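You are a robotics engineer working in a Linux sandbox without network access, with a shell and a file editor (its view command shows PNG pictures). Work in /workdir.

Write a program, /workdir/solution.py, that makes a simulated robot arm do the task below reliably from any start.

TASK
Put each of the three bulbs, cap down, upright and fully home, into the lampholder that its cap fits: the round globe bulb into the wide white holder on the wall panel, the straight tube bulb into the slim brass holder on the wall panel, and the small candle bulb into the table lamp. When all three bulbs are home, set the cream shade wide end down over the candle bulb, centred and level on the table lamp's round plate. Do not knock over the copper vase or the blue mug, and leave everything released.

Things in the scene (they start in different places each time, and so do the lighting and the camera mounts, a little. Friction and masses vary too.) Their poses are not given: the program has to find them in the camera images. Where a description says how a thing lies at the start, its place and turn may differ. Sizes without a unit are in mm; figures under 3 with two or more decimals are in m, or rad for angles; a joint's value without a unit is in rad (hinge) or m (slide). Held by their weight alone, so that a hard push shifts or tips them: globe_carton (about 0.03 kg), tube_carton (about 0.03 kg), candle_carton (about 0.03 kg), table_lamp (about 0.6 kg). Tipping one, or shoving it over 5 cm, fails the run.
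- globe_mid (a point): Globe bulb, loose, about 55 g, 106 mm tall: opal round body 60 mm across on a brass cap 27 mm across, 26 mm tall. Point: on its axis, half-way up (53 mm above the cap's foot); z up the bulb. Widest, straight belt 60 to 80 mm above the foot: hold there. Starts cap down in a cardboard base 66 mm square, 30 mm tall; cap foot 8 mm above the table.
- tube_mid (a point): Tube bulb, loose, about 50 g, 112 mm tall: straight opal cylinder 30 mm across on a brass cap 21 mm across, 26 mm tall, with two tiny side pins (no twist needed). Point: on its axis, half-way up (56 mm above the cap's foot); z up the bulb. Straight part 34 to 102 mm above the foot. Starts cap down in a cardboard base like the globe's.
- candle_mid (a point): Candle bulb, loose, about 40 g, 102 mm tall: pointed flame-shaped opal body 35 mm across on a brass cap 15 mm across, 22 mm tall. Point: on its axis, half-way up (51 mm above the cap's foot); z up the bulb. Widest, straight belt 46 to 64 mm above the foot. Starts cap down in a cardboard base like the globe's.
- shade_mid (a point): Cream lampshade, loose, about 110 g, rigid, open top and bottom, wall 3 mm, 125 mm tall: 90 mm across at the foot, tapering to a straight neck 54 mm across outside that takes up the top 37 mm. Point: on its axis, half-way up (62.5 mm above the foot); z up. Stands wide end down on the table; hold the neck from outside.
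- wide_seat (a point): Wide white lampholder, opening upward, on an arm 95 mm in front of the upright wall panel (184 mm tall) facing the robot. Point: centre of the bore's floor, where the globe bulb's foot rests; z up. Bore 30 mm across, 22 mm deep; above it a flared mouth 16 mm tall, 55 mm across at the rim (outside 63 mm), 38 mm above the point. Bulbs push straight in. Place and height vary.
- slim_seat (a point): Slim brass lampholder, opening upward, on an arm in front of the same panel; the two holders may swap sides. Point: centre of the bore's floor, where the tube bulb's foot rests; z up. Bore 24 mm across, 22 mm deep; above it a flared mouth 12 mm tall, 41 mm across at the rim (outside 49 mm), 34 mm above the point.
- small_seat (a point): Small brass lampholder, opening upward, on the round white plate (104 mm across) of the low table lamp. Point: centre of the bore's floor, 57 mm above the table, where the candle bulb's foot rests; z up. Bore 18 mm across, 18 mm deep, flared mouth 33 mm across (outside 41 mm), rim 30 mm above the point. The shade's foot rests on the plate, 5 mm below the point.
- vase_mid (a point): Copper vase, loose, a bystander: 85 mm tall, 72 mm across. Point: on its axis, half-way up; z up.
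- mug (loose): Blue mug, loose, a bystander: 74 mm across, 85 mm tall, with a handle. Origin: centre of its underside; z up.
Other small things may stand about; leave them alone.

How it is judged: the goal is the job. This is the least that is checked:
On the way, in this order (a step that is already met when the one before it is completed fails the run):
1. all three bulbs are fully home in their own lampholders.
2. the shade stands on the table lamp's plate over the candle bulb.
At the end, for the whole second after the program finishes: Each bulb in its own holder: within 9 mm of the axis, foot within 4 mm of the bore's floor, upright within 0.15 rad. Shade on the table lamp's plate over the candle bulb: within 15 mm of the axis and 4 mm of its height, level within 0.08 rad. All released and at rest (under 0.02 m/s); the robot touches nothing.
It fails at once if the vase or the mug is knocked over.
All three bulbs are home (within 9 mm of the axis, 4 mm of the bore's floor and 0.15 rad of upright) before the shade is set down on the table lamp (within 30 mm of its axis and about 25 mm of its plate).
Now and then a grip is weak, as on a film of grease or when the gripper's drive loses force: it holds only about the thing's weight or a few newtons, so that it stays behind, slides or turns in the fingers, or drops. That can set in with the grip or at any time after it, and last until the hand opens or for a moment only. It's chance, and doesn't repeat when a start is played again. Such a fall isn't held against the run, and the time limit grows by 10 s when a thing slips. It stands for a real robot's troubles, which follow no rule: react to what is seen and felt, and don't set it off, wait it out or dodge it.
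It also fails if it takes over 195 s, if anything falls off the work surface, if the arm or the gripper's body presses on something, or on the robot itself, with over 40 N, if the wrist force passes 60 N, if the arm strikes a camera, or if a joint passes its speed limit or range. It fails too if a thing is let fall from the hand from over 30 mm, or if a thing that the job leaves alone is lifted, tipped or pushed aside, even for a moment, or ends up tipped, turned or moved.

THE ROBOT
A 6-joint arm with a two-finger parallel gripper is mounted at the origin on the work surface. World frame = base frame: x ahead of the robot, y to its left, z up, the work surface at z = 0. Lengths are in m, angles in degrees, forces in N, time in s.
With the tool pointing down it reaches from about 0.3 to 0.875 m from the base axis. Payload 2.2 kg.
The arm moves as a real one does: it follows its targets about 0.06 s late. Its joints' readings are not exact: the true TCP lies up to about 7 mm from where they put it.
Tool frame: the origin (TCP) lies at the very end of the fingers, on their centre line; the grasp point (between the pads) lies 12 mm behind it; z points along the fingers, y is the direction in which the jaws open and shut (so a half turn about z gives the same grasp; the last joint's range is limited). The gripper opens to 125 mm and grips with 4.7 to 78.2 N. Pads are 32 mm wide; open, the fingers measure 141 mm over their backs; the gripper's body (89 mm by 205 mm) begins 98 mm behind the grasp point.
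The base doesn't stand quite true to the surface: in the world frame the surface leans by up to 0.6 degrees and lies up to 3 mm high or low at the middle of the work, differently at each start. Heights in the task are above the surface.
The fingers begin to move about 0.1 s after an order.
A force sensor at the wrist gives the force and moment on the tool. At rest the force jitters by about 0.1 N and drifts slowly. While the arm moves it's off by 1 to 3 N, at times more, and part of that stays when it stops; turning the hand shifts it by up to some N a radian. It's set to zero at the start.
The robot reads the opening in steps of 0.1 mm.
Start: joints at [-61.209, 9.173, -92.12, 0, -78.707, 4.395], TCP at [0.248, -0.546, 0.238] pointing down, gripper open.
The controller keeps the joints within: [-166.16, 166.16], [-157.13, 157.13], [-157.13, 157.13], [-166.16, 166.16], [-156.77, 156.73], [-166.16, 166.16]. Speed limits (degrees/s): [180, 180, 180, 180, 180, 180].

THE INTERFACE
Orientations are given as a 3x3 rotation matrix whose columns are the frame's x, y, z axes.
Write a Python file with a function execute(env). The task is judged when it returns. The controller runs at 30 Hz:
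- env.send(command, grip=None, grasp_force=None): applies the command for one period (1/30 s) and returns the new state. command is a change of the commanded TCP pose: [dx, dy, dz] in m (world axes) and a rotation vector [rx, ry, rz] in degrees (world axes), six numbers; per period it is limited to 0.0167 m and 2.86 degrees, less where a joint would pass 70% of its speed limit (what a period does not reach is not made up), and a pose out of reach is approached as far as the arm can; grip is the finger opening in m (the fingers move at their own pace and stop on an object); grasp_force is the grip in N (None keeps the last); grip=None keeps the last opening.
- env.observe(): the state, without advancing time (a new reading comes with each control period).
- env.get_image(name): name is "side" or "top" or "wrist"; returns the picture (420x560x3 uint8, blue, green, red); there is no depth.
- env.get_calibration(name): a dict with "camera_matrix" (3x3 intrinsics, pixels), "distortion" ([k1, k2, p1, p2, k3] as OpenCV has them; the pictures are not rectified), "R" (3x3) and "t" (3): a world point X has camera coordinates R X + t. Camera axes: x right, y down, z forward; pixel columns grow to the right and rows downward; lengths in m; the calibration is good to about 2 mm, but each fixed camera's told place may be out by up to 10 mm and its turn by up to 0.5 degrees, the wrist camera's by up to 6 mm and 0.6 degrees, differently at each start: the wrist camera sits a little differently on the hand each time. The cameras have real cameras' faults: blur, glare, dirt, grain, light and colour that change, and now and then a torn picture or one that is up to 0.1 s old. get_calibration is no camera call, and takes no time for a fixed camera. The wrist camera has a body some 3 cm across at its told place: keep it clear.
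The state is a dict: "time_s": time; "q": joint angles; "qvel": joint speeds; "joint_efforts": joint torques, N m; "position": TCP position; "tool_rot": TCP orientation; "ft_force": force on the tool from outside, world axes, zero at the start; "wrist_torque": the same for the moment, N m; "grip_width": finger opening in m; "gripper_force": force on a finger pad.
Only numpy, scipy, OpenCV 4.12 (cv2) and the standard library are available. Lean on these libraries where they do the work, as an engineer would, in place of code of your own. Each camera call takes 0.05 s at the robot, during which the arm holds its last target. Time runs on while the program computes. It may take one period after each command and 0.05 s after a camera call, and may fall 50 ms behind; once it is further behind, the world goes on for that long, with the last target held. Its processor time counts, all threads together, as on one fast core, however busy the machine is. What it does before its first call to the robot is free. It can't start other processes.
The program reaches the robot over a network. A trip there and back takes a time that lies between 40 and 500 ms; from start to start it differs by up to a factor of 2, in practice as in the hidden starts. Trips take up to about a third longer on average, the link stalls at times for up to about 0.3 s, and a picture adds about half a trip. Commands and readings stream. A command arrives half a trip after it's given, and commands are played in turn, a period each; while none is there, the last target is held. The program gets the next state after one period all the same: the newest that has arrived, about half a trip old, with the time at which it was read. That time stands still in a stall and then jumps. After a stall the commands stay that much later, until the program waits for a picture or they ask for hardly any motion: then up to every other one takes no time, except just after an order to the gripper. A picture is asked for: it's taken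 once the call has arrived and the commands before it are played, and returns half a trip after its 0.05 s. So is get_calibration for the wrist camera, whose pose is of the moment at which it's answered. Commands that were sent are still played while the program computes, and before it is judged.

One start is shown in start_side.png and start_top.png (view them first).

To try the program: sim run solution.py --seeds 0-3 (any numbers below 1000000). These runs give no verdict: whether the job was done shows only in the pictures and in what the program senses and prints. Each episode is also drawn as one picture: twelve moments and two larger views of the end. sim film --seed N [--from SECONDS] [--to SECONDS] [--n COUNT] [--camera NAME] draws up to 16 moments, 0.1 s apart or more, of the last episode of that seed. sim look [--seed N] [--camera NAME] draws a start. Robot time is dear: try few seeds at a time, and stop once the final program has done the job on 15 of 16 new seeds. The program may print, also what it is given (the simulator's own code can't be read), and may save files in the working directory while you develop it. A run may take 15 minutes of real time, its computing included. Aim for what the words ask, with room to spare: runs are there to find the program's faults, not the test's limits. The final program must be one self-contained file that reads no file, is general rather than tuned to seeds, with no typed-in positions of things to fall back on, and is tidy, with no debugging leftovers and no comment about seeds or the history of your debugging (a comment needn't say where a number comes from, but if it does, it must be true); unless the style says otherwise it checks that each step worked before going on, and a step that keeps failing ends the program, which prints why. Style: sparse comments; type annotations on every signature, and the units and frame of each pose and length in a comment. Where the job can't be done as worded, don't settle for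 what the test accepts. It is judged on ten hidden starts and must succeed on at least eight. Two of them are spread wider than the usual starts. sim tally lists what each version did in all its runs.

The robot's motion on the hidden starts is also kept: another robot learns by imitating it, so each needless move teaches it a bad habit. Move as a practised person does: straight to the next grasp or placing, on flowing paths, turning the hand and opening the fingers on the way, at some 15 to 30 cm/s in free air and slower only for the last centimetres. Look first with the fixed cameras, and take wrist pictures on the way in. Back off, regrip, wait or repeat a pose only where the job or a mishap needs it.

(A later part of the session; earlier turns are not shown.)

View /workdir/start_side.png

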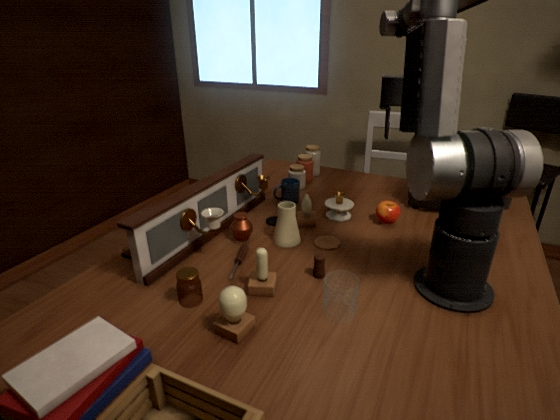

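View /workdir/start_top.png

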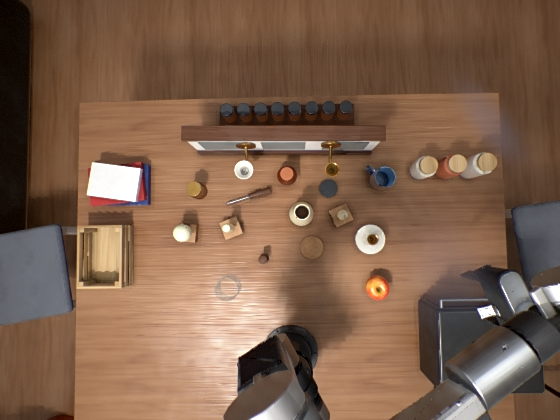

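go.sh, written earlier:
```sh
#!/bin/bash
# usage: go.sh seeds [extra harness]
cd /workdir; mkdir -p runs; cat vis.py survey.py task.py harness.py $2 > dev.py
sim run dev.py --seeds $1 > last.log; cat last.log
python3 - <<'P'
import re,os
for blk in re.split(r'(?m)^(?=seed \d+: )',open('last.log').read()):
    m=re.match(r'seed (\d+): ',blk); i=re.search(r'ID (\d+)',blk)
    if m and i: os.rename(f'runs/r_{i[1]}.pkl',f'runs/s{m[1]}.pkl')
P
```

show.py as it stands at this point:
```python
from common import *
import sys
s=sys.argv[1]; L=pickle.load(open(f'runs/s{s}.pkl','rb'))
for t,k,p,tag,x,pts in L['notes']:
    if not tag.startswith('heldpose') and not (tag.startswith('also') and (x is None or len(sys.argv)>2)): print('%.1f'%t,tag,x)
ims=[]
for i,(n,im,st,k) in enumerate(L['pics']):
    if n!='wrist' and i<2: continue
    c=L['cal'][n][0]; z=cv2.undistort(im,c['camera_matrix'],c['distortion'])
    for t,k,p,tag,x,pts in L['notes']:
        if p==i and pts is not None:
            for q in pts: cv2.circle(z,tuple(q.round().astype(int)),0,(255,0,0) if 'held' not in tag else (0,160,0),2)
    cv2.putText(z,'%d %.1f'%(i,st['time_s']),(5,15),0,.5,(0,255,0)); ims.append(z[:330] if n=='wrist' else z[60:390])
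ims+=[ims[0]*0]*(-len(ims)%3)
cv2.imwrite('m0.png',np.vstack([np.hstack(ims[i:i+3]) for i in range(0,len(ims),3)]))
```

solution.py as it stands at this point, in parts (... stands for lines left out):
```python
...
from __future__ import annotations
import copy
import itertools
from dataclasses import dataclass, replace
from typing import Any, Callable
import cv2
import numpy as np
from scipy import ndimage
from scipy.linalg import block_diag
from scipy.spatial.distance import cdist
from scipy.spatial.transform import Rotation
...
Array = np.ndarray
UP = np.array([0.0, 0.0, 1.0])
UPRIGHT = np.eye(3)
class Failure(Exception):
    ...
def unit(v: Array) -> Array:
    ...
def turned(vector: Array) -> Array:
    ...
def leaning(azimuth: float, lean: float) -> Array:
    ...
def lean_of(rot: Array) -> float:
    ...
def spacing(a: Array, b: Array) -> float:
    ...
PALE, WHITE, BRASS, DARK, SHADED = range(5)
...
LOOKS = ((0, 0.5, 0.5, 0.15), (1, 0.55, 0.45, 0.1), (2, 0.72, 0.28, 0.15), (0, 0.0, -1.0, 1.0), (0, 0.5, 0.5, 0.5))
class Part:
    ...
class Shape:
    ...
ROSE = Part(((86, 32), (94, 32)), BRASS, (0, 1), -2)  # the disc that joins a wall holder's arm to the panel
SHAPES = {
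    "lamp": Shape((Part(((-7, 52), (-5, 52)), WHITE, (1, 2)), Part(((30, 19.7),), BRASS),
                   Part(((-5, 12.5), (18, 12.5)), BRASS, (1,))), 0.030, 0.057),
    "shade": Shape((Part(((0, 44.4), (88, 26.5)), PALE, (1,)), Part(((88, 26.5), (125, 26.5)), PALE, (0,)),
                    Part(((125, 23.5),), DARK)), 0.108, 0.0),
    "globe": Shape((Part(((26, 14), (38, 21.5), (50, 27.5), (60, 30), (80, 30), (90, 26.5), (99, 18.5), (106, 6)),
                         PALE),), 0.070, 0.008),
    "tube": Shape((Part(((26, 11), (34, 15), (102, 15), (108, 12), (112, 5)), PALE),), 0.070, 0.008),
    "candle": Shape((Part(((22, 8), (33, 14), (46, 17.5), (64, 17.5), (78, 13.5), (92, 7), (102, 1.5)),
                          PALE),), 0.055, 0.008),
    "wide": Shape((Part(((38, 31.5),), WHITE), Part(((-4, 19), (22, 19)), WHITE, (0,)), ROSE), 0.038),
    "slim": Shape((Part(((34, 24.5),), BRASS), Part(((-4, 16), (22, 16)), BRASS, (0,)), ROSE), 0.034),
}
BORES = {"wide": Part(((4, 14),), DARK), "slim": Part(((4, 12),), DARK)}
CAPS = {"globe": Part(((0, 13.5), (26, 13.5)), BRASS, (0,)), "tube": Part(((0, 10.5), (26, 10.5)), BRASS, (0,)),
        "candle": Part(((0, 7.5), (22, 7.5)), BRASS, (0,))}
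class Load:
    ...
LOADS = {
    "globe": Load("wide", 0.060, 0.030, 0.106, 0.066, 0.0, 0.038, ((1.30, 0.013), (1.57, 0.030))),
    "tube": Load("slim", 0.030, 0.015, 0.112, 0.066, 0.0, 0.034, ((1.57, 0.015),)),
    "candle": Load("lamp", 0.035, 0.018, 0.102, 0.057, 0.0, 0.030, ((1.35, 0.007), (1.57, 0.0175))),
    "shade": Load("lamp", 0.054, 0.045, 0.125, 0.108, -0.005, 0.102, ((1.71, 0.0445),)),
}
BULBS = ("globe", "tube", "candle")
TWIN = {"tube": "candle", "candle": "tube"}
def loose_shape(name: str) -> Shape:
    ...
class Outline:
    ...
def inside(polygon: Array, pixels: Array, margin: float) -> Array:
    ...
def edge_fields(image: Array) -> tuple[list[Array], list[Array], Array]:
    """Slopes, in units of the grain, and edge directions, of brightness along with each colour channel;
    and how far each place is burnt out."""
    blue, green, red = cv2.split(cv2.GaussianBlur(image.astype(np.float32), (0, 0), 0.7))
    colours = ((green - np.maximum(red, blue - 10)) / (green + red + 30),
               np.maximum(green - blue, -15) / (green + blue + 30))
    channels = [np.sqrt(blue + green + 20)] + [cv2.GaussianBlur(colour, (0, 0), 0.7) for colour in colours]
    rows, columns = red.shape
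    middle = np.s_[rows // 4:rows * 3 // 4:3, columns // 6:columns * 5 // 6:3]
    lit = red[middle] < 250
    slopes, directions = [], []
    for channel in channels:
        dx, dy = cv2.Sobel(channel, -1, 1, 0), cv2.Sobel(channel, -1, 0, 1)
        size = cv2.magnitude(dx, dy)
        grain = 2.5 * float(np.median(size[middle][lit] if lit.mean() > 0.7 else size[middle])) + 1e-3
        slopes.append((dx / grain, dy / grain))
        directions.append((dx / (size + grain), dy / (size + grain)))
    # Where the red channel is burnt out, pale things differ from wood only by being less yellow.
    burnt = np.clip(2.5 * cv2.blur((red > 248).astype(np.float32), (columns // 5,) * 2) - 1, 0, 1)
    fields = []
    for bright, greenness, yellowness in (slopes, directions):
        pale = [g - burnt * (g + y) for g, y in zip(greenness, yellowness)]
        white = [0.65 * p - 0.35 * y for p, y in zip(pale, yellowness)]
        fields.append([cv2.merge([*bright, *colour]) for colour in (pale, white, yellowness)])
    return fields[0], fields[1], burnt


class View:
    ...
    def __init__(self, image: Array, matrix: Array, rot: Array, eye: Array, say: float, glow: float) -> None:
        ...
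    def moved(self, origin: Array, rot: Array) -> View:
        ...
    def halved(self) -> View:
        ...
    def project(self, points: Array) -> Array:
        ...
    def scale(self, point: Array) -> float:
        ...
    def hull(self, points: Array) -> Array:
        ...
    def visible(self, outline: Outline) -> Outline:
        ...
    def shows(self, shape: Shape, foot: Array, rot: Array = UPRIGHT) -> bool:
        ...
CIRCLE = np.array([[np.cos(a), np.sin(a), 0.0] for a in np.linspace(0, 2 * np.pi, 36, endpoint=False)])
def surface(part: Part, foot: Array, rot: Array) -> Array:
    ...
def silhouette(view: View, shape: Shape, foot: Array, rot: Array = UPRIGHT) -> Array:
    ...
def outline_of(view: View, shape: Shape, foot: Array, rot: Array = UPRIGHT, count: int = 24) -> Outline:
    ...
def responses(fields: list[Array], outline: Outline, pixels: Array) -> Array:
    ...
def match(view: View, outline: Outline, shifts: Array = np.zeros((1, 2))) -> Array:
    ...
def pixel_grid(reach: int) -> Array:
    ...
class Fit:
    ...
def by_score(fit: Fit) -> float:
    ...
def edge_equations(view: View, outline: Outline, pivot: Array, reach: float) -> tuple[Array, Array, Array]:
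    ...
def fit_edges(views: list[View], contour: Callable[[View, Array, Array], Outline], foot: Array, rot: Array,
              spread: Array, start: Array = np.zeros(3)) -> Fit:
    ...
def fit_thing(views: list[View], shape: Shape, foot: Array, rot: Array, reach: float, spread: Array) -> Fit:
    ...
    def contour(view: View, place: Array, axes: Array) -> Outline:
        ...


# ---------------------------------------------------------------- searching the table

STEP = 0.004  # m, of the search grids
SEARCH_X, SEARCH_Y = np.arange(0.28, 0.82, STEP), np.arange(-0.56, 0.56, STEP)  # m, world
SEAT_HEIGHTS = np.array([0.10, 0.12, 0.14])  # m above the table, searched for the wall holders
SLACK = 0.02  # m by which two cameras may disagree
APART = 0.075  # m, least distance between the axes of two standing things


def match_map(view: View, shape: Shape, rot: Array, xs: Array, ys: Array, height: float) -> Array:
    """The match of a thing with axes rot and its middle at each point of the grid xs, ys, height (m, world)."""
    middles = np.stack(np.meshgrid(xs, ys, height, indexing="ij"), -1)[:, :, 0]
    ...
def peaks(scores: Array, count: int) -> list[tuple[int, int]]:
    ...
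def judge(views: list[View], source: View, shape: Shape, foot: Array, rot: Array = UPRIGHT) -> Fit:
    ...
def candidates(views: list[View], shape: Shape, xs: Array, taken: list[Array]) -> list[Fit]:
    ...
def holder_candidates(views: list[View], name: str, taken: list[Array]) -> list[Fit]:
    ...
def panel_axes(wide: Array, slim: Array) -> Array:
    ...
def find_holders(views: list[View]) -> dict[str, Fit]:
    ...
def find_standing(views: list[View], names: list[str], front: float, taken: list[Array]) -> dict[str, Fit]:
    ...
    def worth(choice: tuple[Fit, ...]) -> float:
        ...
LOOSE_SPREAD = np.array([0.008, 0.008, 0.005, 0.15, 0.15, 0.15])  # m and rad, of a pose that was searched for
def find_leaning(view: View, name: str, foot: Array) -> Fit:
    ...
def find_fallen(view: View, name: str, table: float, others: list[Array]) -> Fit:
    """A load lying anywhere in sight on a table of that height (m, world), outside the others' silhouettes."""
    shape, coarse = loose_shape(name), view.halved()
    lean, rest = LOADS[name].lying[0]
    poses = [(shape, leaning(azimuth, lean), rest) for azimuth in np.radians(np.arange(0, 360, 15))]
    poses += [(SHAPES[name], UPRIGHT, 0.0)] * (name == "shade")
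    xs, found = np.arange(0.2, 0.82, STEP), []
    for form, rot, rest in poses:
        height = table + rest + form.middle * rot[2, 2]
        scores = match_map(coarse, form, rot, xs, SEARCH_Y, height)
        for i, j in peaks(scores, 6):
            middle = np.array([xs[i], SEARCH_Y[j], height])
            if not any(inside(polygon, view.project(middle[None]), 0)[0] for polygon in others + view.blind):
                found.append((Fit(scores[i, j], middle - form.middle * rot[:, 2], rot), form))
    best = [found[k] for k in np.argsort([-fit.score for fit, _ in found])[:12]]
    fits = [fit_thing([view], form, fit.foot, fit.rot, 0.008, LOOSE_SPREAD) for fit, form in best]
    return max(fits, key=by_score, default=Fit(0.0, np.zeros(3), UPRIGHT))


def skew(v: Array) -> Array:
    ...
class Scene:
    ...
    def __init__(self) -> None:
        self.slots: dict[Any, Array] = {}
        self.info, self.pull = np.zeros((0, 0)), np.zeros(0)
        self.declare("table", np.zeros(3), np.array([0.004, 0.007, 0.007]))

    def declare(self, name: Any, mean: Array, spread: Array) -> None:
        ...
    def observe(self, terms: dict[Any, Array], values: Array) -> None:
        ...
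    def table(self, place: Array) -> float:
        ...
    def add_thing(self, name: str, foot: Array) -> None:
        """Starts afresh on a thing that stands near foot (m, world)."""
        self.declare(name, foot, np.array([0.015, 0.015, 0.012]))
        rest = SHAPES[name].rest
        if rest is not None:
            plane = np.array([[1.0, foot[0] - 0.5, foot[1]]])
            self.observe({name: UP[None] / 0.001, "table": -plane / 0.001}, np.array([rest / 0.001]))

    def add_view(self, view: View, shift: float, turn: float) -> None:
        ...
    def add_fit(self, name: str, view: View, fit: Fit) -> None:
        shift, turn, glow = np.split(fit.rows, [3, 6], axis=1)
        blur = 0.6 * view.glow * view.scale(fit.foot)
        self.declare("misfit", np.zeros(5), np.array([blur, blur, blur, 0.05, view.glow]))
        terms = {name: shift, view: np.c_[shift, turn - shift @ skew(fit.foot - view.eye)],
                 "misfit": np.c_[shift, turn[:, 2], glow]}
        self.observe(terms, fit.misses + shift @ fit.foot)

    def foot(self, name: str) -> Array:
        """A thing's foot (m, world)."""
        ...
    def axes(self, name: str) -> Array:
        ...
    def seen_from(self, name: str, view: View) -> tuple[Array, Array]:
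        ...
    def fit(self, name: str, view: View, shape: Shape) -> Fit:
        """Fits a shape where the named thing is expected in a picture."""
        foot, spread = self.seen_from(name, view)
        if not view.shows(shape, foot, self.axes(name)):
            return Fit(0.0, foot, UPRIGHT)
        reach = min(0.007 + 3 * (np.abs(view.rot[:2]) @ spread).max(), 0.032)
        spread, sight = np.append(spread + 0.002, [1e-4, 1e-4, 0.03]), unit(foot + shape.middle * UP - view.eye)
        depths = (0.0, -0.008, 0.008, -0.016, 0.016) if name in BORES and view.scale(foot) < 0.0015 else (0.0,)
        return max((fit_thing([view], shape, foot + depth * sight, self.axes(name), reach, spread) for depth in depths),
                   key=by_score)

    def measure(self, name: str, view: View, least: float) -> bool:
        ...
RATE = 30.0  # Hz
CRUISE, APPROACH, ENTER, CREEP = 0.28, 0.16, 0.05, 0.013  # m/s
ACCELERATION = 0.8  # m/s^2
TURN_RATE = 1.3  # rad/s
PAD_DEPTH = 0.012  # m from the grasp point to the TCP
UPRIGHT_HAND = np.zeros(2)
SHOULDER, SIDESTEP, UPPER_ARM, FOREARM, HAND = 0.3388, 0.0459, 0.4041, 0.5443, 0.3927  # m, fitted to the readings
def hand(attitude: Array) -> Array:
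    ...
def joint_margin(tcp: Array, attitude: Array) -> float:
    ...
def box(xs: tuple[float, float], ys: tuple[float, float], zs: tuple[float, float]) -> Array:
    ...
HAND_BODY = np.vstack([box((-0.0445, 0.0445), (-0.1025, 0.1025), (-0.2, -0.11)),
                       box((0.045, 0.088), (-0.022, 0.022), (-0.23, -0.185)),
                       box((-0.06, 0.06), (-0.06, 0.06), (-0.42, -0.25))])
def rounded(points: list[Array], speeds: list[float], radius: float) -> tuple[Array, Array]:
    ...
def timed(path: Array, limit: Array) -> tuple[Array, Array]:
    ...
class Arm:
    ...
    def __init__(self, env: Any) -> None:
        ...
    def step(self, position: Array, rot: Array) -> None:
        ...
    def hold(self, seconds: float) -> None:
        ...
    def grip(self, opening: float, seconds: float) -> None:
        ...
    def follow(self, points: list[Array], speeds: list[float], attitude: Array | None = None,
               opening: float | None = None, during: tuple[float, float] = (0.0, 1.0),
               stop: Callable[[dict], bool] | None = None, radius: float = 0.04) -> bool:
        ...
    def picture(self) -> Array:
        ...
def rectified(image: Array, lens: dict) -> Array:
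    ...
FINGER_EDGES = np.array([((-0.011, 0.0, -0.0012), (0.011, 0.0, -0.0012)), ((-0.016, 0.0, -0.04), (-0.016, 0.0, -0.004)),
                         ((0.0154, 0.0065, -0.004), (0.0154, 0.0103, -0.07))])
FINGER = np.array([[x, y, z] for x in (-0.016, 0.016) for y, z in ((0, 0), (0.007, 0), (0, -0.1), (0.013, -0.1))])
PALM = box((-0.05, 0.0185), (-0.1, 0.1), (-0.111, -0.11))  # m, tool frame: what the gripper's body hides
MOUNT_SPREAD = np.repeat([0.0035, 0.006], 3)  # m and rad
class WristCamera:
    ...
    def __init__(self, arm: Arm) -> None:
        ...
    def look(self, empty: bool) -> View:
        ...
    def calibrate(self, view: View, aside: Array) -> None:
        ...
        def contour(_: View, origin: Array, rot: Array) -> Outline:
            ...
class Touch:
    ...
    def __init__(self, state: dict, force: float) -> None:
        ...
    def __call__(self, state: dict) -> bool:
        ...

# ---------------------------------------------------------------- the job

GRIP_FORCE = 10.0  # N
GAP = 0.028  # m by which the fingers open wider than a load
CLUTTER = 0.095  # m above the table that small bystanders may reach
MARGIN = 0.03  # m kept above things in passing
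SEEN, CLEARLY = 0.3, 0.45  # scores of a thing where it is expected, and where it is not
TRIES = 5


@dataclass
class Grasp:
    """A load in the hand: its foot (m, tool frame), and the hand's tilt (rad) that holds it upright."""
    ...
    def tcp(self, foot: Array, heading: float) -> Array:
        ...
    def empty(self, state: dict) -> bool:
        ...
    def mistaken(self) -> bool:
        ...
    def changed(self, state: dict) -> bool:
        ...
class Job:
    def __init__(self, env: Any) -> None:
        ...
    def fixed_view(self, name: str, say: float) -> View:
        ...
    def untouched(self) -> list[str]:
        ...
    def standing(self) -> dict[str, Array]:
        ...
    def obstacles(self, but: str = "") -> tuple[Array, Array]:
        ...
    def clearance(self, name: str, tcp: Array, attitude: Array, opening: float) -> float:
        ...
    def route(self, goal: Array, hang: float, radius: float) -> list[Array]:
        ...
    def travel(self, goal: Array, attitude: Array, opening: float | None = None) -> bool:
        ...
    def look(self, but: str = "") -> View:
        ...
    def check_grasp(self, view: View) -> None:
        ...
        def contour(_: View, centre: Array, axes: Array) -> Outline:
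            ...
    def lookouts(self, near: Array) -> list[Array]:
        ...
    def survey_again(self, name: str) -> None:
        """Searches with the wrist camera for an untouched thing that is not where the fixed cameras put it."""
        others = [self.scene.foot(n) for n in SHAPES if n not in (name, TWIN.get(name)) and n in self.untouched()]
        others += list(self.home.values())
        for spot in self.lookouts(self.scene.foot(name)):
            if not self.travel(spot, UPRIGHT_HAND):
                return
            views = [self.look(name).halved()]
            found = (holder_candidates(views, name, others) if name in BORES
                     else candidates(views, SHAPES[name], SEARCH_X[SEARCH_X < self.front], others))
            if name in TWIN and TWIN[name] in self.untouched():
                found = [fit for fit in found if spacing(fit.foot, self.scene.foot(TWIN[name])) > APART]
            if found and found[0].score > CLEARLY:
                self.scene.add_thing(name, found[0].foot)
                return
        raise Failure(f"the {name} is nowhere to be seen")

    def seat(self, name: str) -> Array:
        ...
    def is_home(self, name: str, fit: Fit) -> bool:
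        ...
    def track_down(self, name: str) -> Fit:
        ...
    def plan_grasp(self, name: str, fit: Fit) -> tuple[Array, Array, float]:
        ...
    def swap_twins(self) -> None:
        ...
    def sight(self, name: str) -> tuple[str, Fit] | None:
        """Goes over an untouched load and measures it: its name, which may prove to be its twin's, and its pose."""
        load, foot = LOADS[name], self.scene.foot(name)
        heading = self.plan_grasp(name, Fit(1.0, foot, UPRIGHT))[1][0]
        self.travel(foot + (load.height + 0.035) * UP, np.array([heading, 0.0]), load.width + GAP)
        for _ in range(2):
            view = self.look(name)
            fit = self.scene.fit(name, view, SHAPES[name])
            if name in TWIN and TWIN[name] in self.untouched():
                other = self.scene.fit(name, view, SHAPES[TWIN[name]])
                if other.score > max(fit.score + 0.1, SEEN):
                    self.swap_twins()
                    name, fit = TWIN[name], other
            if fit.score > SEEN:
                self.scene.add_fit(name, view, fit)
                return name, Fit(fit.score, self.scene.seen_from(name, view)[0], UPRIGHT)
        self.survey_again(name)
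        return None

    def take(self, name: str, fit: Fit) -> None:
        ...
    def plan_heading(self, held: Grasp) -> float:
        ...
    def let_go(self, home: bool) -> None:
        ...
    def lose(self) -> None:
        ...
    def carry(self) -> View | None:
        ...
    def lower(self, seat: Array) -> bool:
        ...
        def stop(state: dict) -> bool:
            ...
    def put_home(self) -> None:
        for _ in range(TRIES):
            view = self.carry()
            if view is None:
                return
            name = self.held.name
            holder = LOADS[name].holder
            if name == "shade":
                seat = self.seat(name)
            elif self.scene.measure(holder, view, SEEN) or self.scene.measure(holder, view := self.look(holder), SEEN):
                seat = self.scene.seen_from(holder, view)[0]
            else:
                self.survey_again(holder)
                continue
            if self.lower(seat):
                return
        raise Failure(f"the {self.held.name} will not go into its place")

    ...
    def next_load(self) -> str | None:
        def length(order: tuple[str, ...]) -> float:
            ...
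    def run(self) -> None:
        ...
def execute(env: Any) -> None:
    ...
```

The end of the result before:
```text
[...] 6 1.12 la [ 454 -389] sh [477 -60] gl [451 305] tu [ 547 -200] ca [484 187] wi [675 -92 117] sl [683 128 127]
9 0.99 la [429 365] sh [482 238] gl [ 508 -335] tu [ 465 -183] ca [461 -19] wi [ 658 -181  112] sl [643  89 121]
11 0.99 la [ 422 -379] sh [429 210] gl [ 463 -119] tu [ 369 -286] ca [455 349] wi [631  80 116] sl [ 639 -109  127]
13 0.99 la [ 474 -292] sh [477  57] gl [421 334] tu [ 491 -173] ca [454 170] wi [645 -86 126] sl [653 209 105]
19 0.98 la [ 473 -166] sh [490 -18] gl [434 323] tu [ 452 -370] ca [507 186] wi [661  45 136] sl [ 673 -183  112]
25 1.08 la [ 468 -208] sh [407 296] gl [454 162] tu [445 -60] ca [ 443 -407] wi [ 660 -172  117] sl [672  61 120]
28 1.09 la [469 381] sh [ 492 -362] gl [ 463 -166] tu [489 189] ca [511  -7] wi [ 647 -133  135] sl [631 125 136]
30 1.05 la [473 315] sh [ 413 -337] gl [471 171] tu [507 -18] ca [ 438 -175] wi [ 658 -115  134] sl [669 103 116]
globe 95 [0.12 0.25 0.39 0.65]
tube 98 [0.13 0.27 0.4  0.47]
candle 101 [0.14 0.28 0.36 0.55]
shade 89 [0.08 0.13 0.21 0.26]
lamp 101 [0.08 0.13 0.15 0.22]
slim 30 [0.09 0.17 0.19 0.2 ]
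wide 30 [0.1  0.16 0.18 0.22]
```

```bash
cd /workdir; python3 - <<'E'
s=open('solution.py').read()
def rep(a,b,n=1):
    global s
    assert s.count(a)>=1,a
    s=s.replace(a,b)
rep('''    poses += [(SHAPES[name], UPRIGHT, 0.0)] * (name == "shade")
''','''    poses.append((SHAPES[name], UPRIGHT, SHAPES[name].rest))
''')
rep('"""A load lying anywhere in sight','"""A load lying or standing anywhere in sight')
rep('SEEN, CLEARLY = 0.3, 0.45','SEEN, CLEARLY = 0.33, 0.48')
open('solution.py','w').write(s)
E
./go.sh 2; python3 show.py 2 q; cp m0.png w2.png; ./go.sh 11; python3 show.py 11 q
```

```text
seed 2: ran (48.34 s, 2.82 s of it while the program computed)
  peaks (forces smoothed over 0.04 s; joint_speed as a share of its limit): {'wrist_N': 21.11, 'joint_speed': 0.27}
  printed:
    Done: three bulbs home, shade on the lamp.
    ID 17181806
seed 2 drawn, picture: /workdir/pics/film_42_2.png
1 run
0.0 survey {'lamp': [417.0, -397.0, 55.0], 'shade': [495.0, 370.0, -0.0], 'globe': [538.0, -191.0, 7.0], 'tube': [449.0, 123.0, 8.0], 'candle': [473.0, -47.0, 7.0], 'wide': [676.0, 71.0, 134.0], 'slim': [684.0, -194.0, 112.0]}
6.1 sight tube ('tube', '[434.3 119.8   7.7] lean 0.0 az 0 score 0.73')
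8.4 take tube ((array([ 0.,  0., 54.]), 0), array([0., 0.]))
10.6 held ('tube', array([ 0.,  0., 54.]), np.float64(0.0), True, False, 0.029744)
13.9 LOWER tube seat [ 665.9 -183.5  121. ] contact 2.8 lat [ 0.32 -0.35] att [0. 0.] -> True home True
15.8 sight candle ('candle', '[456.  -45.6   6.9] lean 0.0 az 0 score 0.72')
18.1 take candle ((array([ 0.,  0., 45.]), 0), array([0., 0.]))
20.2 held ('candle', array([ 0.,  0., 45.]), np.float64(0.0), True, False, 0.034423999999999996)
23.9 LOWER candle seat [ 406.4 -396.7   50.9] contact 1.2 lat [0.01 0.28] att [0. 0.] -> True home True
25.8 sight globe ('globe', '[ 523.4 -189.7    4.9] lean 0.0 az 0 score 0.80')
28.0 take globe ((array([ 0.,  0., 54.]), 0), array([0., 0.]))
29.8 held ('globe', array([ 0.,  0., 54.]), np.float64(0.0), True, False, 0.059904)
33.4 LOWER globe seat [660.8  71.8 126.7] contact 3.4 lat [-0.61 -0.19] att [0. 0.] -> True home True
35.6 sight shade ('shade', '[477.3 367.8  -1.3] lean 0.0 az 0 score 0.77')
37.6 take shade ((array([ 0.,  0., 96.]), 0), array([0., 0.]))
41.3 held ('shade', array([ 0.,  0., 96.]), np.float64(0.0), True, False, 0.052936)
45.8 LOWER shade seat [ 406.1 -397.8   46.6] contact -1.4 lat [ 0. -0.] att [0. 0.] -> True home True
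seed 11: ran (51.46 s, 3.04 s of it while the program computed)
  peaks (forces smoothed over 0.04 s; joint_speed as a share of its limit): {'wrist_N': 21.91, 'joint_speed': 0.29}
  printed:
    Done: three bulbs home, shade on the lamp.
    ID 17389520
seed 11 drawn, picture: /workdir/pics/film_43_11.png
1 run
0.0 survey {'lamp': [422.0, -379.0, 57.0], 'shade': [429.0, 210.0, -0.0], 'globe': [463.0, -119.0, 8.0], 'tube': [369.0, -286.0, 8.0], 'candle': [455.0, 349.0, 8.0], 'wide': [631.0, 80.0, 116.0], 'slim': [639.0, -109.0, 127.0]}
8.5 resurvey tube [0.524      0.064      0.00571546]
8.5 sight tube None
10.8 sight globe ('globe', '[ 462.6 -111.6    4.3] lean 0.0 az 0 score 0.67')
12.7 take globe ((array([ 0.,  0., 54.]), 0), array([0., 0.]))
14.4 held ('globe', array([ 0.,  0., 54.]), np.float64(0.0), True, False, 0.059488)
17.9 LOWER globe seat [630.2  84.3 108.4] contact 1.0 lat [-0.36  0.09] att [0. 0.] -> True home True
20.0 sight candle ('candle', '[454.5 352.3   6.1] lean 0.0 az 0 score 0.41')
22.2 take candle ((array([ 0.,  0., 45.]), 0), array([0., 0.]))
25.6 held ('candle', array([ 0.,  0., 45.]), np.float64(0.0), True, False, 0.034631999999999996)
28.6 LOWER candle seat [ 425.4 -374.1   51.4] contact 5.1 lat [ 0.01 -0.01] att [0. 0.] -> True home True
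31.1 sight tube ('tube', '[527.1  63.8   3.8] lean 0.0 az 0 score 0.44')
33.2 take tube ((array([ 0.,  0., 54.]), 0), array([0., 0.]))
34.6 held ('tube', array([ 0.,  0., 54.]), np.float64(0.0), True, False, 0.029744)
38.0 LOWER tube seat [ 640.9 -104.4  119.6] contact 3.9 lat [ 0.   -0.01] att [0. 0.] -> True home True
40.3 sight shade ('shade', '[426.8 214.9  -4.5] lean 0.0 az 0 score 0.72')
42.2 take shade ((array([ 0.,  0., 96.]), 0), array([0., 0.]))
45.1 held ('shade', array([ 0.,  0., 96.]), np.float64(0.0), True, False, 0.053975999999999996)
49.1 LOWER shade seat [ 425.9 -375.    46. ] contact 2.0 lat [ 0.02 -0.  ] att [0. 0.] -> True home True
```

View /workdir/m0.png

View /workdir/pics/film_43_11.png

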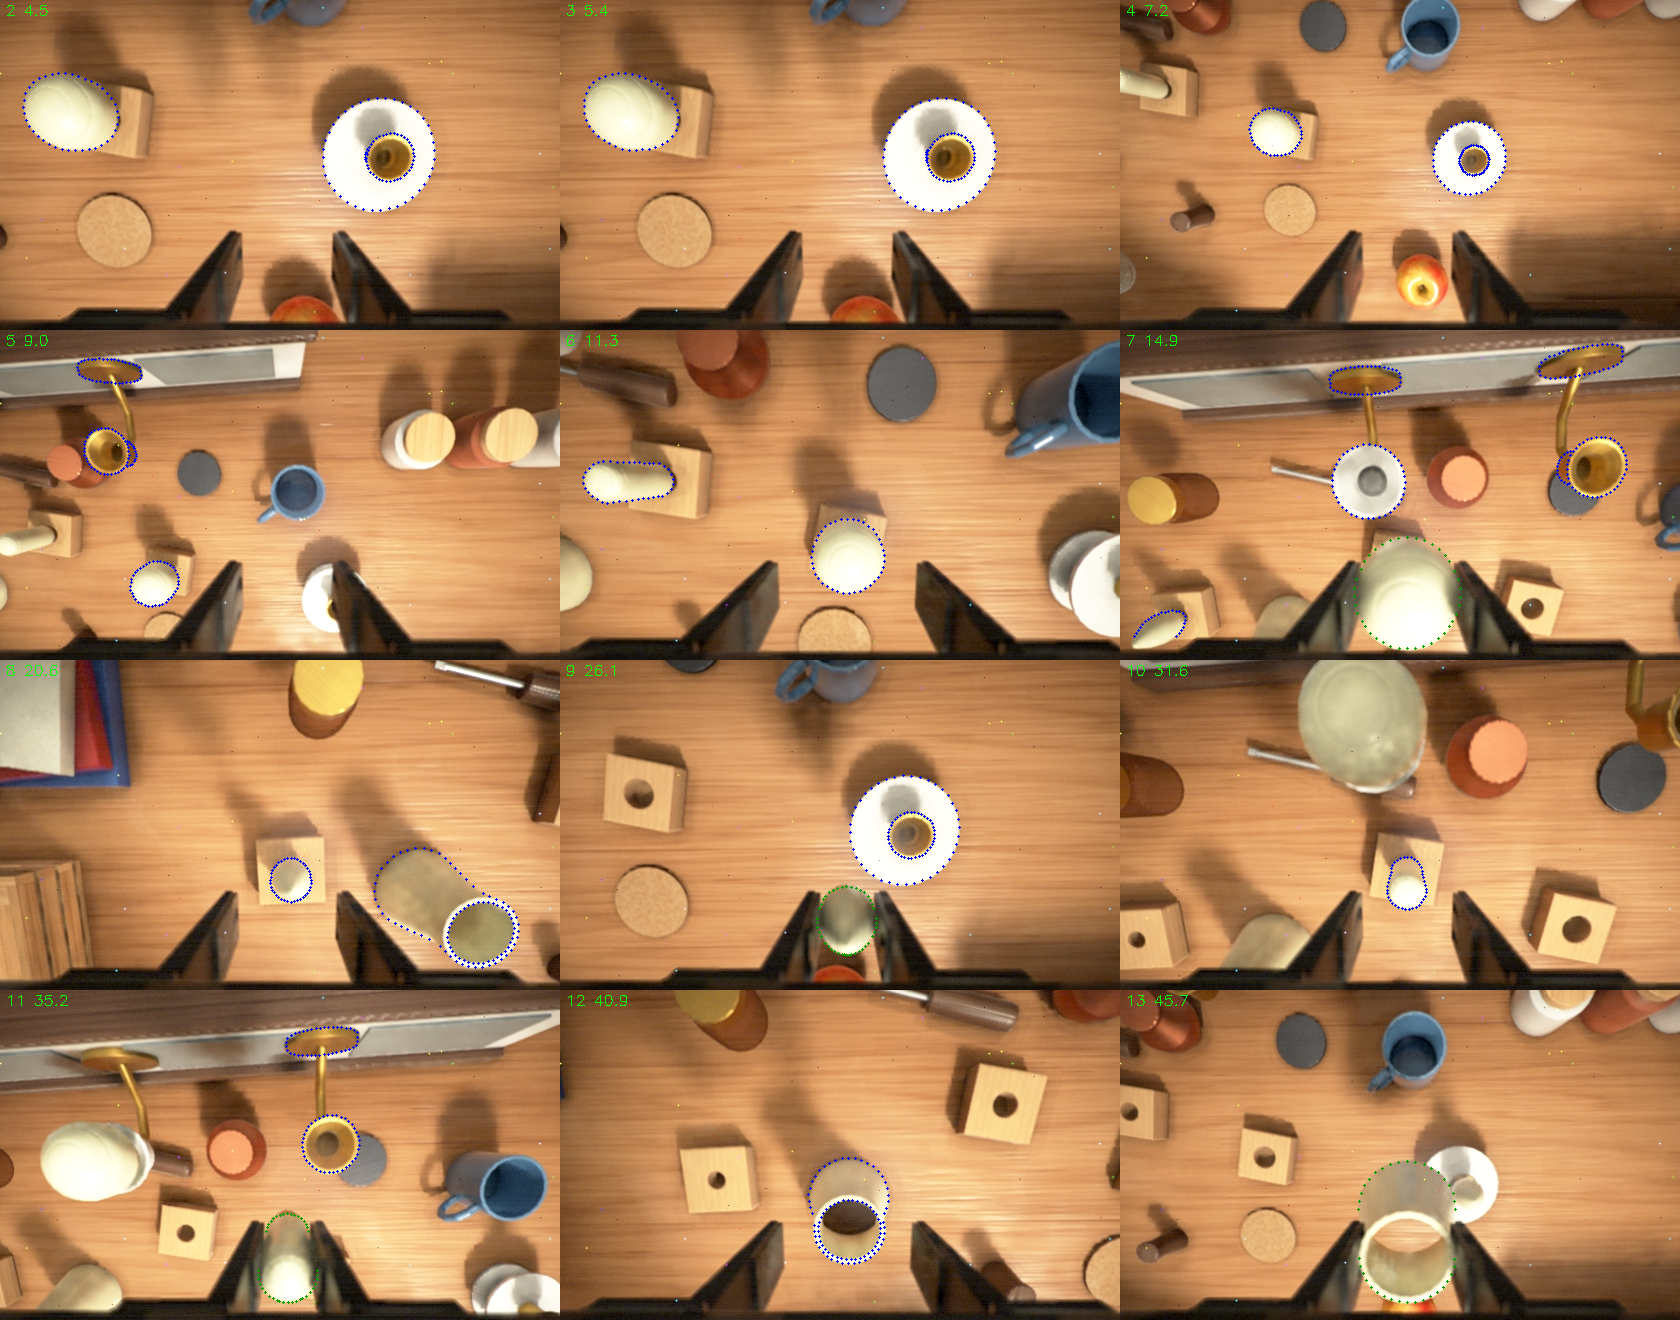

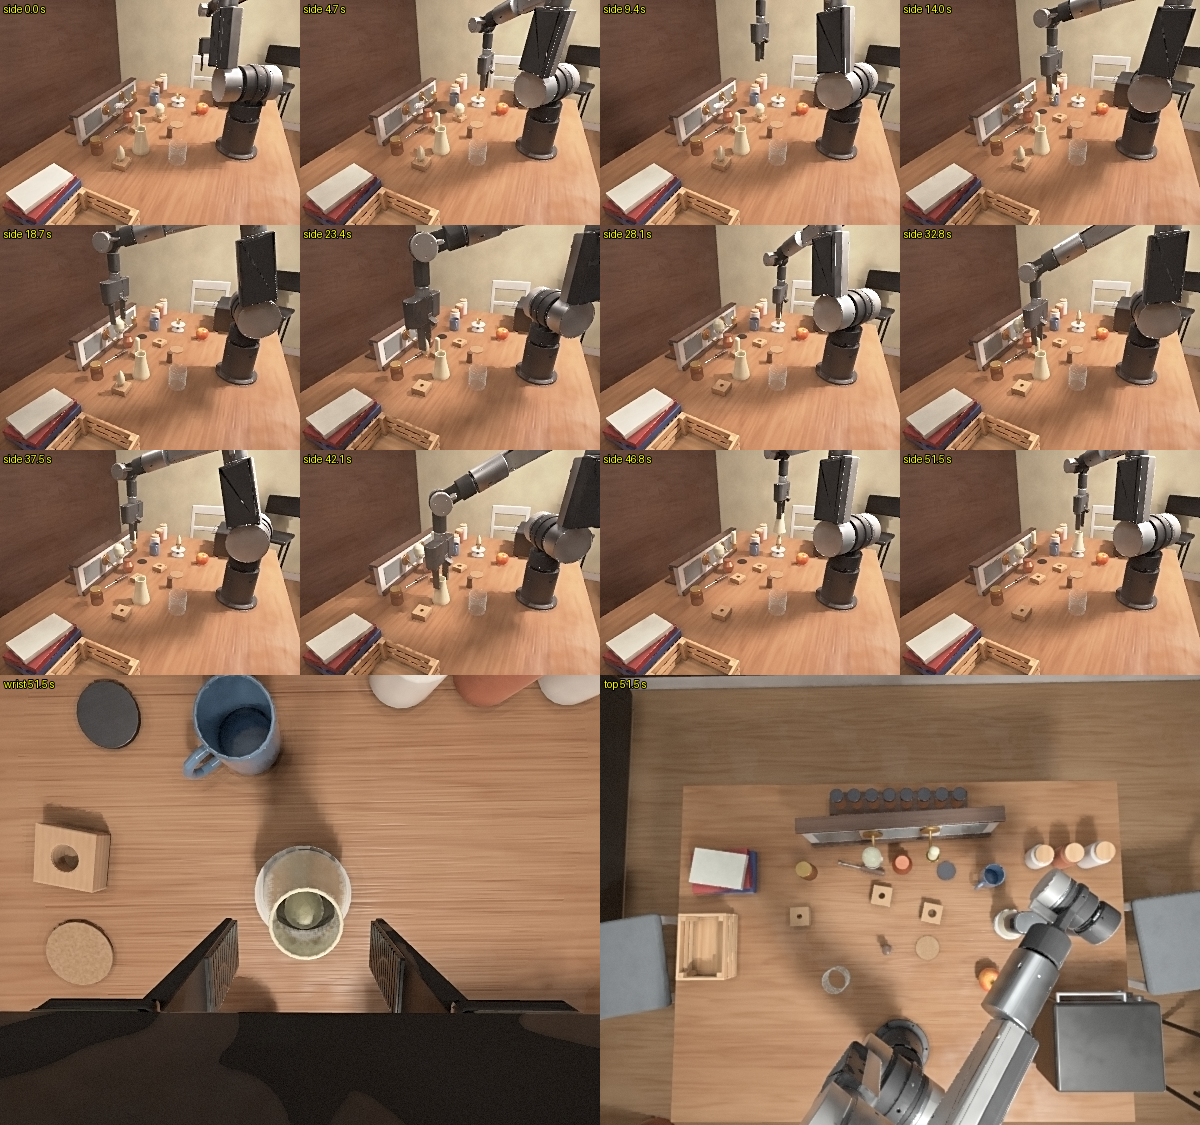

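```bash
cd /workdir; cat > replay.py <<'E'
import sys,pickle,numpy as np
np.set_printoptions(precision=4,suppress=True,linewidth=160)
src=open('solution.py').read()+open('harness.py').read()
import types
def replay(path,patch=None):
    M=types.ModuleType('dev'); sys.modules['dev']=M; exec(compile(patch(src) if patch else src,'dev','exec'),M.__dict__)
    L=pickle.load(open(path,'rb'))
    class End(Exception): pass
    class Env:
        k=0; i=0; st=L['ticks'][0][2]; idle=0
        def observe(e): return e.st
        def get_image(e,n):
            if e.k>=len(L['pics']): raise End
            p=L['pics'][e.k]; e.k+=1; e.st=p[2]; e.i=p[3]; return p[1]
        def get_calibration(e,n):
            if n=='wrist': e.st=L['cal'][n][1]
            return L['cal'][n][0]
        def send(e,*a):
            lim=L['pics'][e.k][3] if e.k<len(L['pics']) else len(L['ticks'])
            if e.i<lim: e.st=L['ticks'][e.i][2]; e.i+=1
            return e.st
    try: M._execute(M.Rec(Env()))
    except End: print('end of log')
    return M
if __name__=='__main__':
    for s in sys.argv[1:]:
        M=replay(f'runs/s{s}.pkl'); pickle.dump({k:v for k,v in M.LOG.items() if k!='_t'},open('runs/sR.pkl','wb'))
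        for t,k,p,tag,x,pts in M.LOG['notes']:
            if not tag.startswith(('also','take')): print('%.1f'%t,tag,x)
E
python3 - <<'E'
s=open('solution.py').read()
def rep(a,b,n=1):
    global s
    assert s.count(a)>=1,a
    s=s.replace(a,b)
rep("cv2.blur((red > 248).astype(np.float32), (columns // 5,) * 2)","cv2.blur(((red > 248) & (green > 205)).astype(np.float32), (columns // 5,) * 2)")
rep('''        self.info, self.pull = np.zeros((0, 0)), np.zeros(0)
''','''        self.confirmed: set[str] = set()  # seen from close by
        self.info, self.pull = np.zeros((0, 0)), np.zeros(0)
''')
rep('''        self.declare(name, foot, np.array([0.015, 0.015, 0.012]))
''','''        self.declare(name, foot, np.array([0.015, 0.015, 0.012]))
        self.confirmed.discard(name)
''')
rep('''        self.observe(terms, fit.misses + shift @ fit.foot)
''','''        self.observe(terms, fit.misses + shift @ fit.foot)
        if view.scale(fit.foot) < CLOSE:
            self.confirmed.add(name)
''')
rep("view.scale(foot) < 0.0015","view.scale(foot) < CLOSE")
rep("SLACK = 0.02 ","CLOSE = 0.0017  # m per pixel, which only the wrist camera betters\nSLACK = 0.02 ")
rep('''            views = [self.look(name).halved()]
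''','''            view = self.look(name)
            if self.scene.measure(name, view, SEEN + 0.07):
                return
            views = [view.halved()]
''')
rep('''                self.scene.add_thing(name, found[0].foot)
                return
''','''                self.scene.add_thing(name, found[0].foot)
                self.scene.measure(name, view, CLEARLY)
                return
''')
rep('''        for _ in range(2):
            view = self.look(name)
            fit = self.scene.fit(name, view, SHAPES[name])
            if name in TWIN and TWIN[name] in self.untouched():
                other = self.scene.fit(name, view, SHAPES[TWIN[name]])
                if other.score > max(fit.score + 0.1, SEEN):
                    self.swap_twins()
                    name, fit = TWIN[name], other
            if fit.score > SEEN:
                self.scene.add_fit(name, view, fit)
                return name, Fit(fit.score, self.scene.seen_from(name, view)[0], UPRIGHT)
        self.survey_again(name)
        return None
''','''        view = self.look(name)
        fit = self.scene.fit(name, view, SHAPES[name])
        if TWIN.get(name) in self.untouched():
            other = self.scene.fit(name, view, SHAPES[TWIN[name]])
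            if other.score > max(fit.score + 0.1, SEEN):
                self.swap_twins()
                name, fit = TWIN[name], other
        if fit.score > SEEN:
            self.scene.add_fit(name, view, fit)
        if name not in self.scene.confirmed:
            self.survey_again(name)
            return None
        return name, Fit(fit.score, self.scene.seen_from(name, view)[0], UPRIGHT)
''')
rep('''            if name == "shade":
                seat = self.seat(name)
            elif self.scene.measure(holder, view, SEEN) or self.scene.measure(holder, view := self.look(holder), SEEN):
                seat = self.scene.seen_from(holder, view)[0]
            else:
                self.survey_again(holder)
                continue
            if self.lower(seat):
                return
''','''            if name != "shade":
                self.scene.measure(holder, view, SEEN)
            if holder not in self.scene.confirmed:
                self.survey_again(holder)
            elif self.lower(self.scene.seen_from(holder, view)[0] + LOADS[name].seat * UP):
                return
''')
open('solution.py','w').write(s)
E
python3 t8.py | cut -c1-50 | head -8; python3 replay.py 2 | grep sight
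cat > inject.py <<'E'


import json
PLAN = json.load(open('plan.json'))
_send = Rec.send
_carry = Job.carry
INJ = dict(job=None, n=0, done=set(), src=None)
def _c(s):
    INJ['job'] = s; INJ['src'] = s.arm.position.copy(); return _carry(s)
Job.carry = _c
def _s(s, c, g=None, f=None):
    j = INJ['job']
    if j and j.held and j.held.name in PLAN and j.held.name not in INJ['done']:
        d, ticks = PLAN[j.held.name]
        if np.linalg.norm(j.arm.position - INJ['src']) > d:
            INJ['done'].add(j.held.name); INJ['n'] = ticks; INJ['w'] = LOADS[j.held.name].width + 0.004; note('INJECT', j.held.name)
    if INJ['n'] > 0: INJ['n'] -= 1; g = INJ['w']
    return _send(s, c, g, f)
Rec.send = _s
E
echo '{"globe":[0.15,10]}' > plan.json; ./go.sh 3 inject.py; python3 show.py 3 q
```

```text
0 candle 0.40 tw 0.28 [  0.1 -16.    7.4] | held [
0 globe  0.58 tw 0.00 [0.5 0.2 1.5] | held [0.17, 
0 tube   0.46 tw 0.16 [0.8 0.1 2.2] | held [0.29, 
0 shade  0.56 tw 0.00 [1.4 0.1 5.2] | held [0.23, 
1 globe  0.71 tw 0.00 [-0.1  0.  -0.3] | held [0.3
1 tube   0.54 tw 0.46 [-0.2 -0.1 -0.6] | held [0.5
1 candle 0.57 tw 0.32 [0.1 0.  0.2] | held [0.59, 
1 shade  0.78 tw 0.00 [ 0.9 -0.1  3.6] | held [0.5
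6.1 sight tube ('tube', '[434.3 119.8   7.7] lean 0.0 az 0 score 0.73')
15.8 sight candle ('candle', '[456.  -45.6   6.9] lean 0.0 az 0 score 0.72')
25.8 sight globe ('globe', '[ 523.4 -189.7    4.9] lean 0.0 az 0 score 0.80')
35.6 sight shade ('shade', '[477.3 367.8  -1.3] lean 0.0 az 0 score 0.77')
seed 3: ran (51.95 s, 6.59 s of it while the program computed)
  peaks (forces smoothed over 0.04 s; joint_speed as a share of its limit): {'wrist_N': 19.65, 'joint_speed': 0.3}
  printed:
    The globe slipped out of the fingers.
    The globe slipped out of the fingers.
    The globe slipped out of the fingers.
    The globe slipped out of the fingers.
    The globe slipped out of the fingers.
    Stopped: the globe is not home after 5 tries.
    ID 17198990
seed 3 drawn, picture: /workdir/pics/film_44_3.png
1 run
0.0 survey {'lamp': [453.0, -217.0, 56.0], 'shade': [521.0, 191.0, -2.0], 'globe': [447.0, 20.0, 7.0], 'tube': [424.0, -361.0, 8.0], 'candle': [479.0, 362.0, 6.0], 'wide': [653.0, 92.0, 134.0], 'slim': [661.0, -127.0, 122.0]}
3.5 sight tube ('tube', '[ 417.9 -345.6    2.9] lean 0.0 az 0 score 0.77')
5.4 take tube ((array([ 0.,  0., 54.]), 0), array([0., 0.]))
7.3 held ('tube', array([ 0.,  0., 54.]), np.float64(0.0), True, False, 0.02964)
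10.5 LOWER tube seat [ 652.4 -108.9  115. ] contact 3.0 lat [-0.55 -0.07] att [0. 0.] -> True home True
13.3 sight candle ('candle', '[468.7 368.1   5. ] lean 0.0 az 0 score 0.74')
15.2 take candle ((array([ 0.,  0., 45.]), 0), array([0., 0.]))
18.1 held ('candle', array([ 0.,  0., 45.]), np.float64(0.0), True, False, 0.034735999999999996)
21.0 LOWER candle seat [ 447.4 -203.4   48.6] contact 3.1 lat [-0.01 -0.01] att [0. 0.] -> True home True
22.7 sight globe ('globe', '[436.7  30.8   2.3] lean 0.0 az 0 score 0.79')
24.6 take globe ((array([ 0.,  0., 54.]), 0), array([0., 0.]))
25.4 INJECT globe
27.8 fallen [507.1  94.6   5.9] lean 73.4 az 51 score 0.75
27.8 leaning [450.7  34.1   1.6] lean 0.8 az 11 score 0.37
27.8 leaning [643.1 100.6 118.3] lean 0.1 az -133 score 0.77
31.1 tracked globe [627.2 103.2  97.4] lean 14.7 az -8 score 0.83
35.1 take globe ((array([-5.6, -0. , 53.8]), 5), array([ -8., -10.]))
36.7 leaning [637.4  93.4 110.5] lean 11.8 az 27 score 0.70
38.1 fallen [508.2  92.7   6.5] lean 74.1 az 53 score 0.75
38.1 leaning [437.   31.8   3.1] lean 0.0 az 0 score 0.00
38.1 leaning [647.5 100.9 116.9] lean 0.7 az -6 score 0.79
41.1 tracked globe [646.7 102.  102.6] lean 1.0 az -74 score 0.84
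43.3 take globe ((array([-0.3, -0. , 54. ]), 0), array([0., 0.]))
44.9 leaning [648.1 100.5 108.6] lean 1.5 az 1 score 0.67
44.9 tracked globe [648.1 100.5 108.6] lean 1.5 az 1 score 0.67
46.9 take globe ((array([-1.8,  0. , 54. ]), 0), array([0., 0.]))
48.1 leaning [648.6 100.6 109.1] lean 1.3 az -1 score 0.67
48.1 tracked globe [648.6 100.6 109.1] lean 1.3 az -1 score 0.67
50.1 take globe ((array([-1.5, -0. , 54. ]), 0), array([0., 0.]))
```

View /workdir/m0.png

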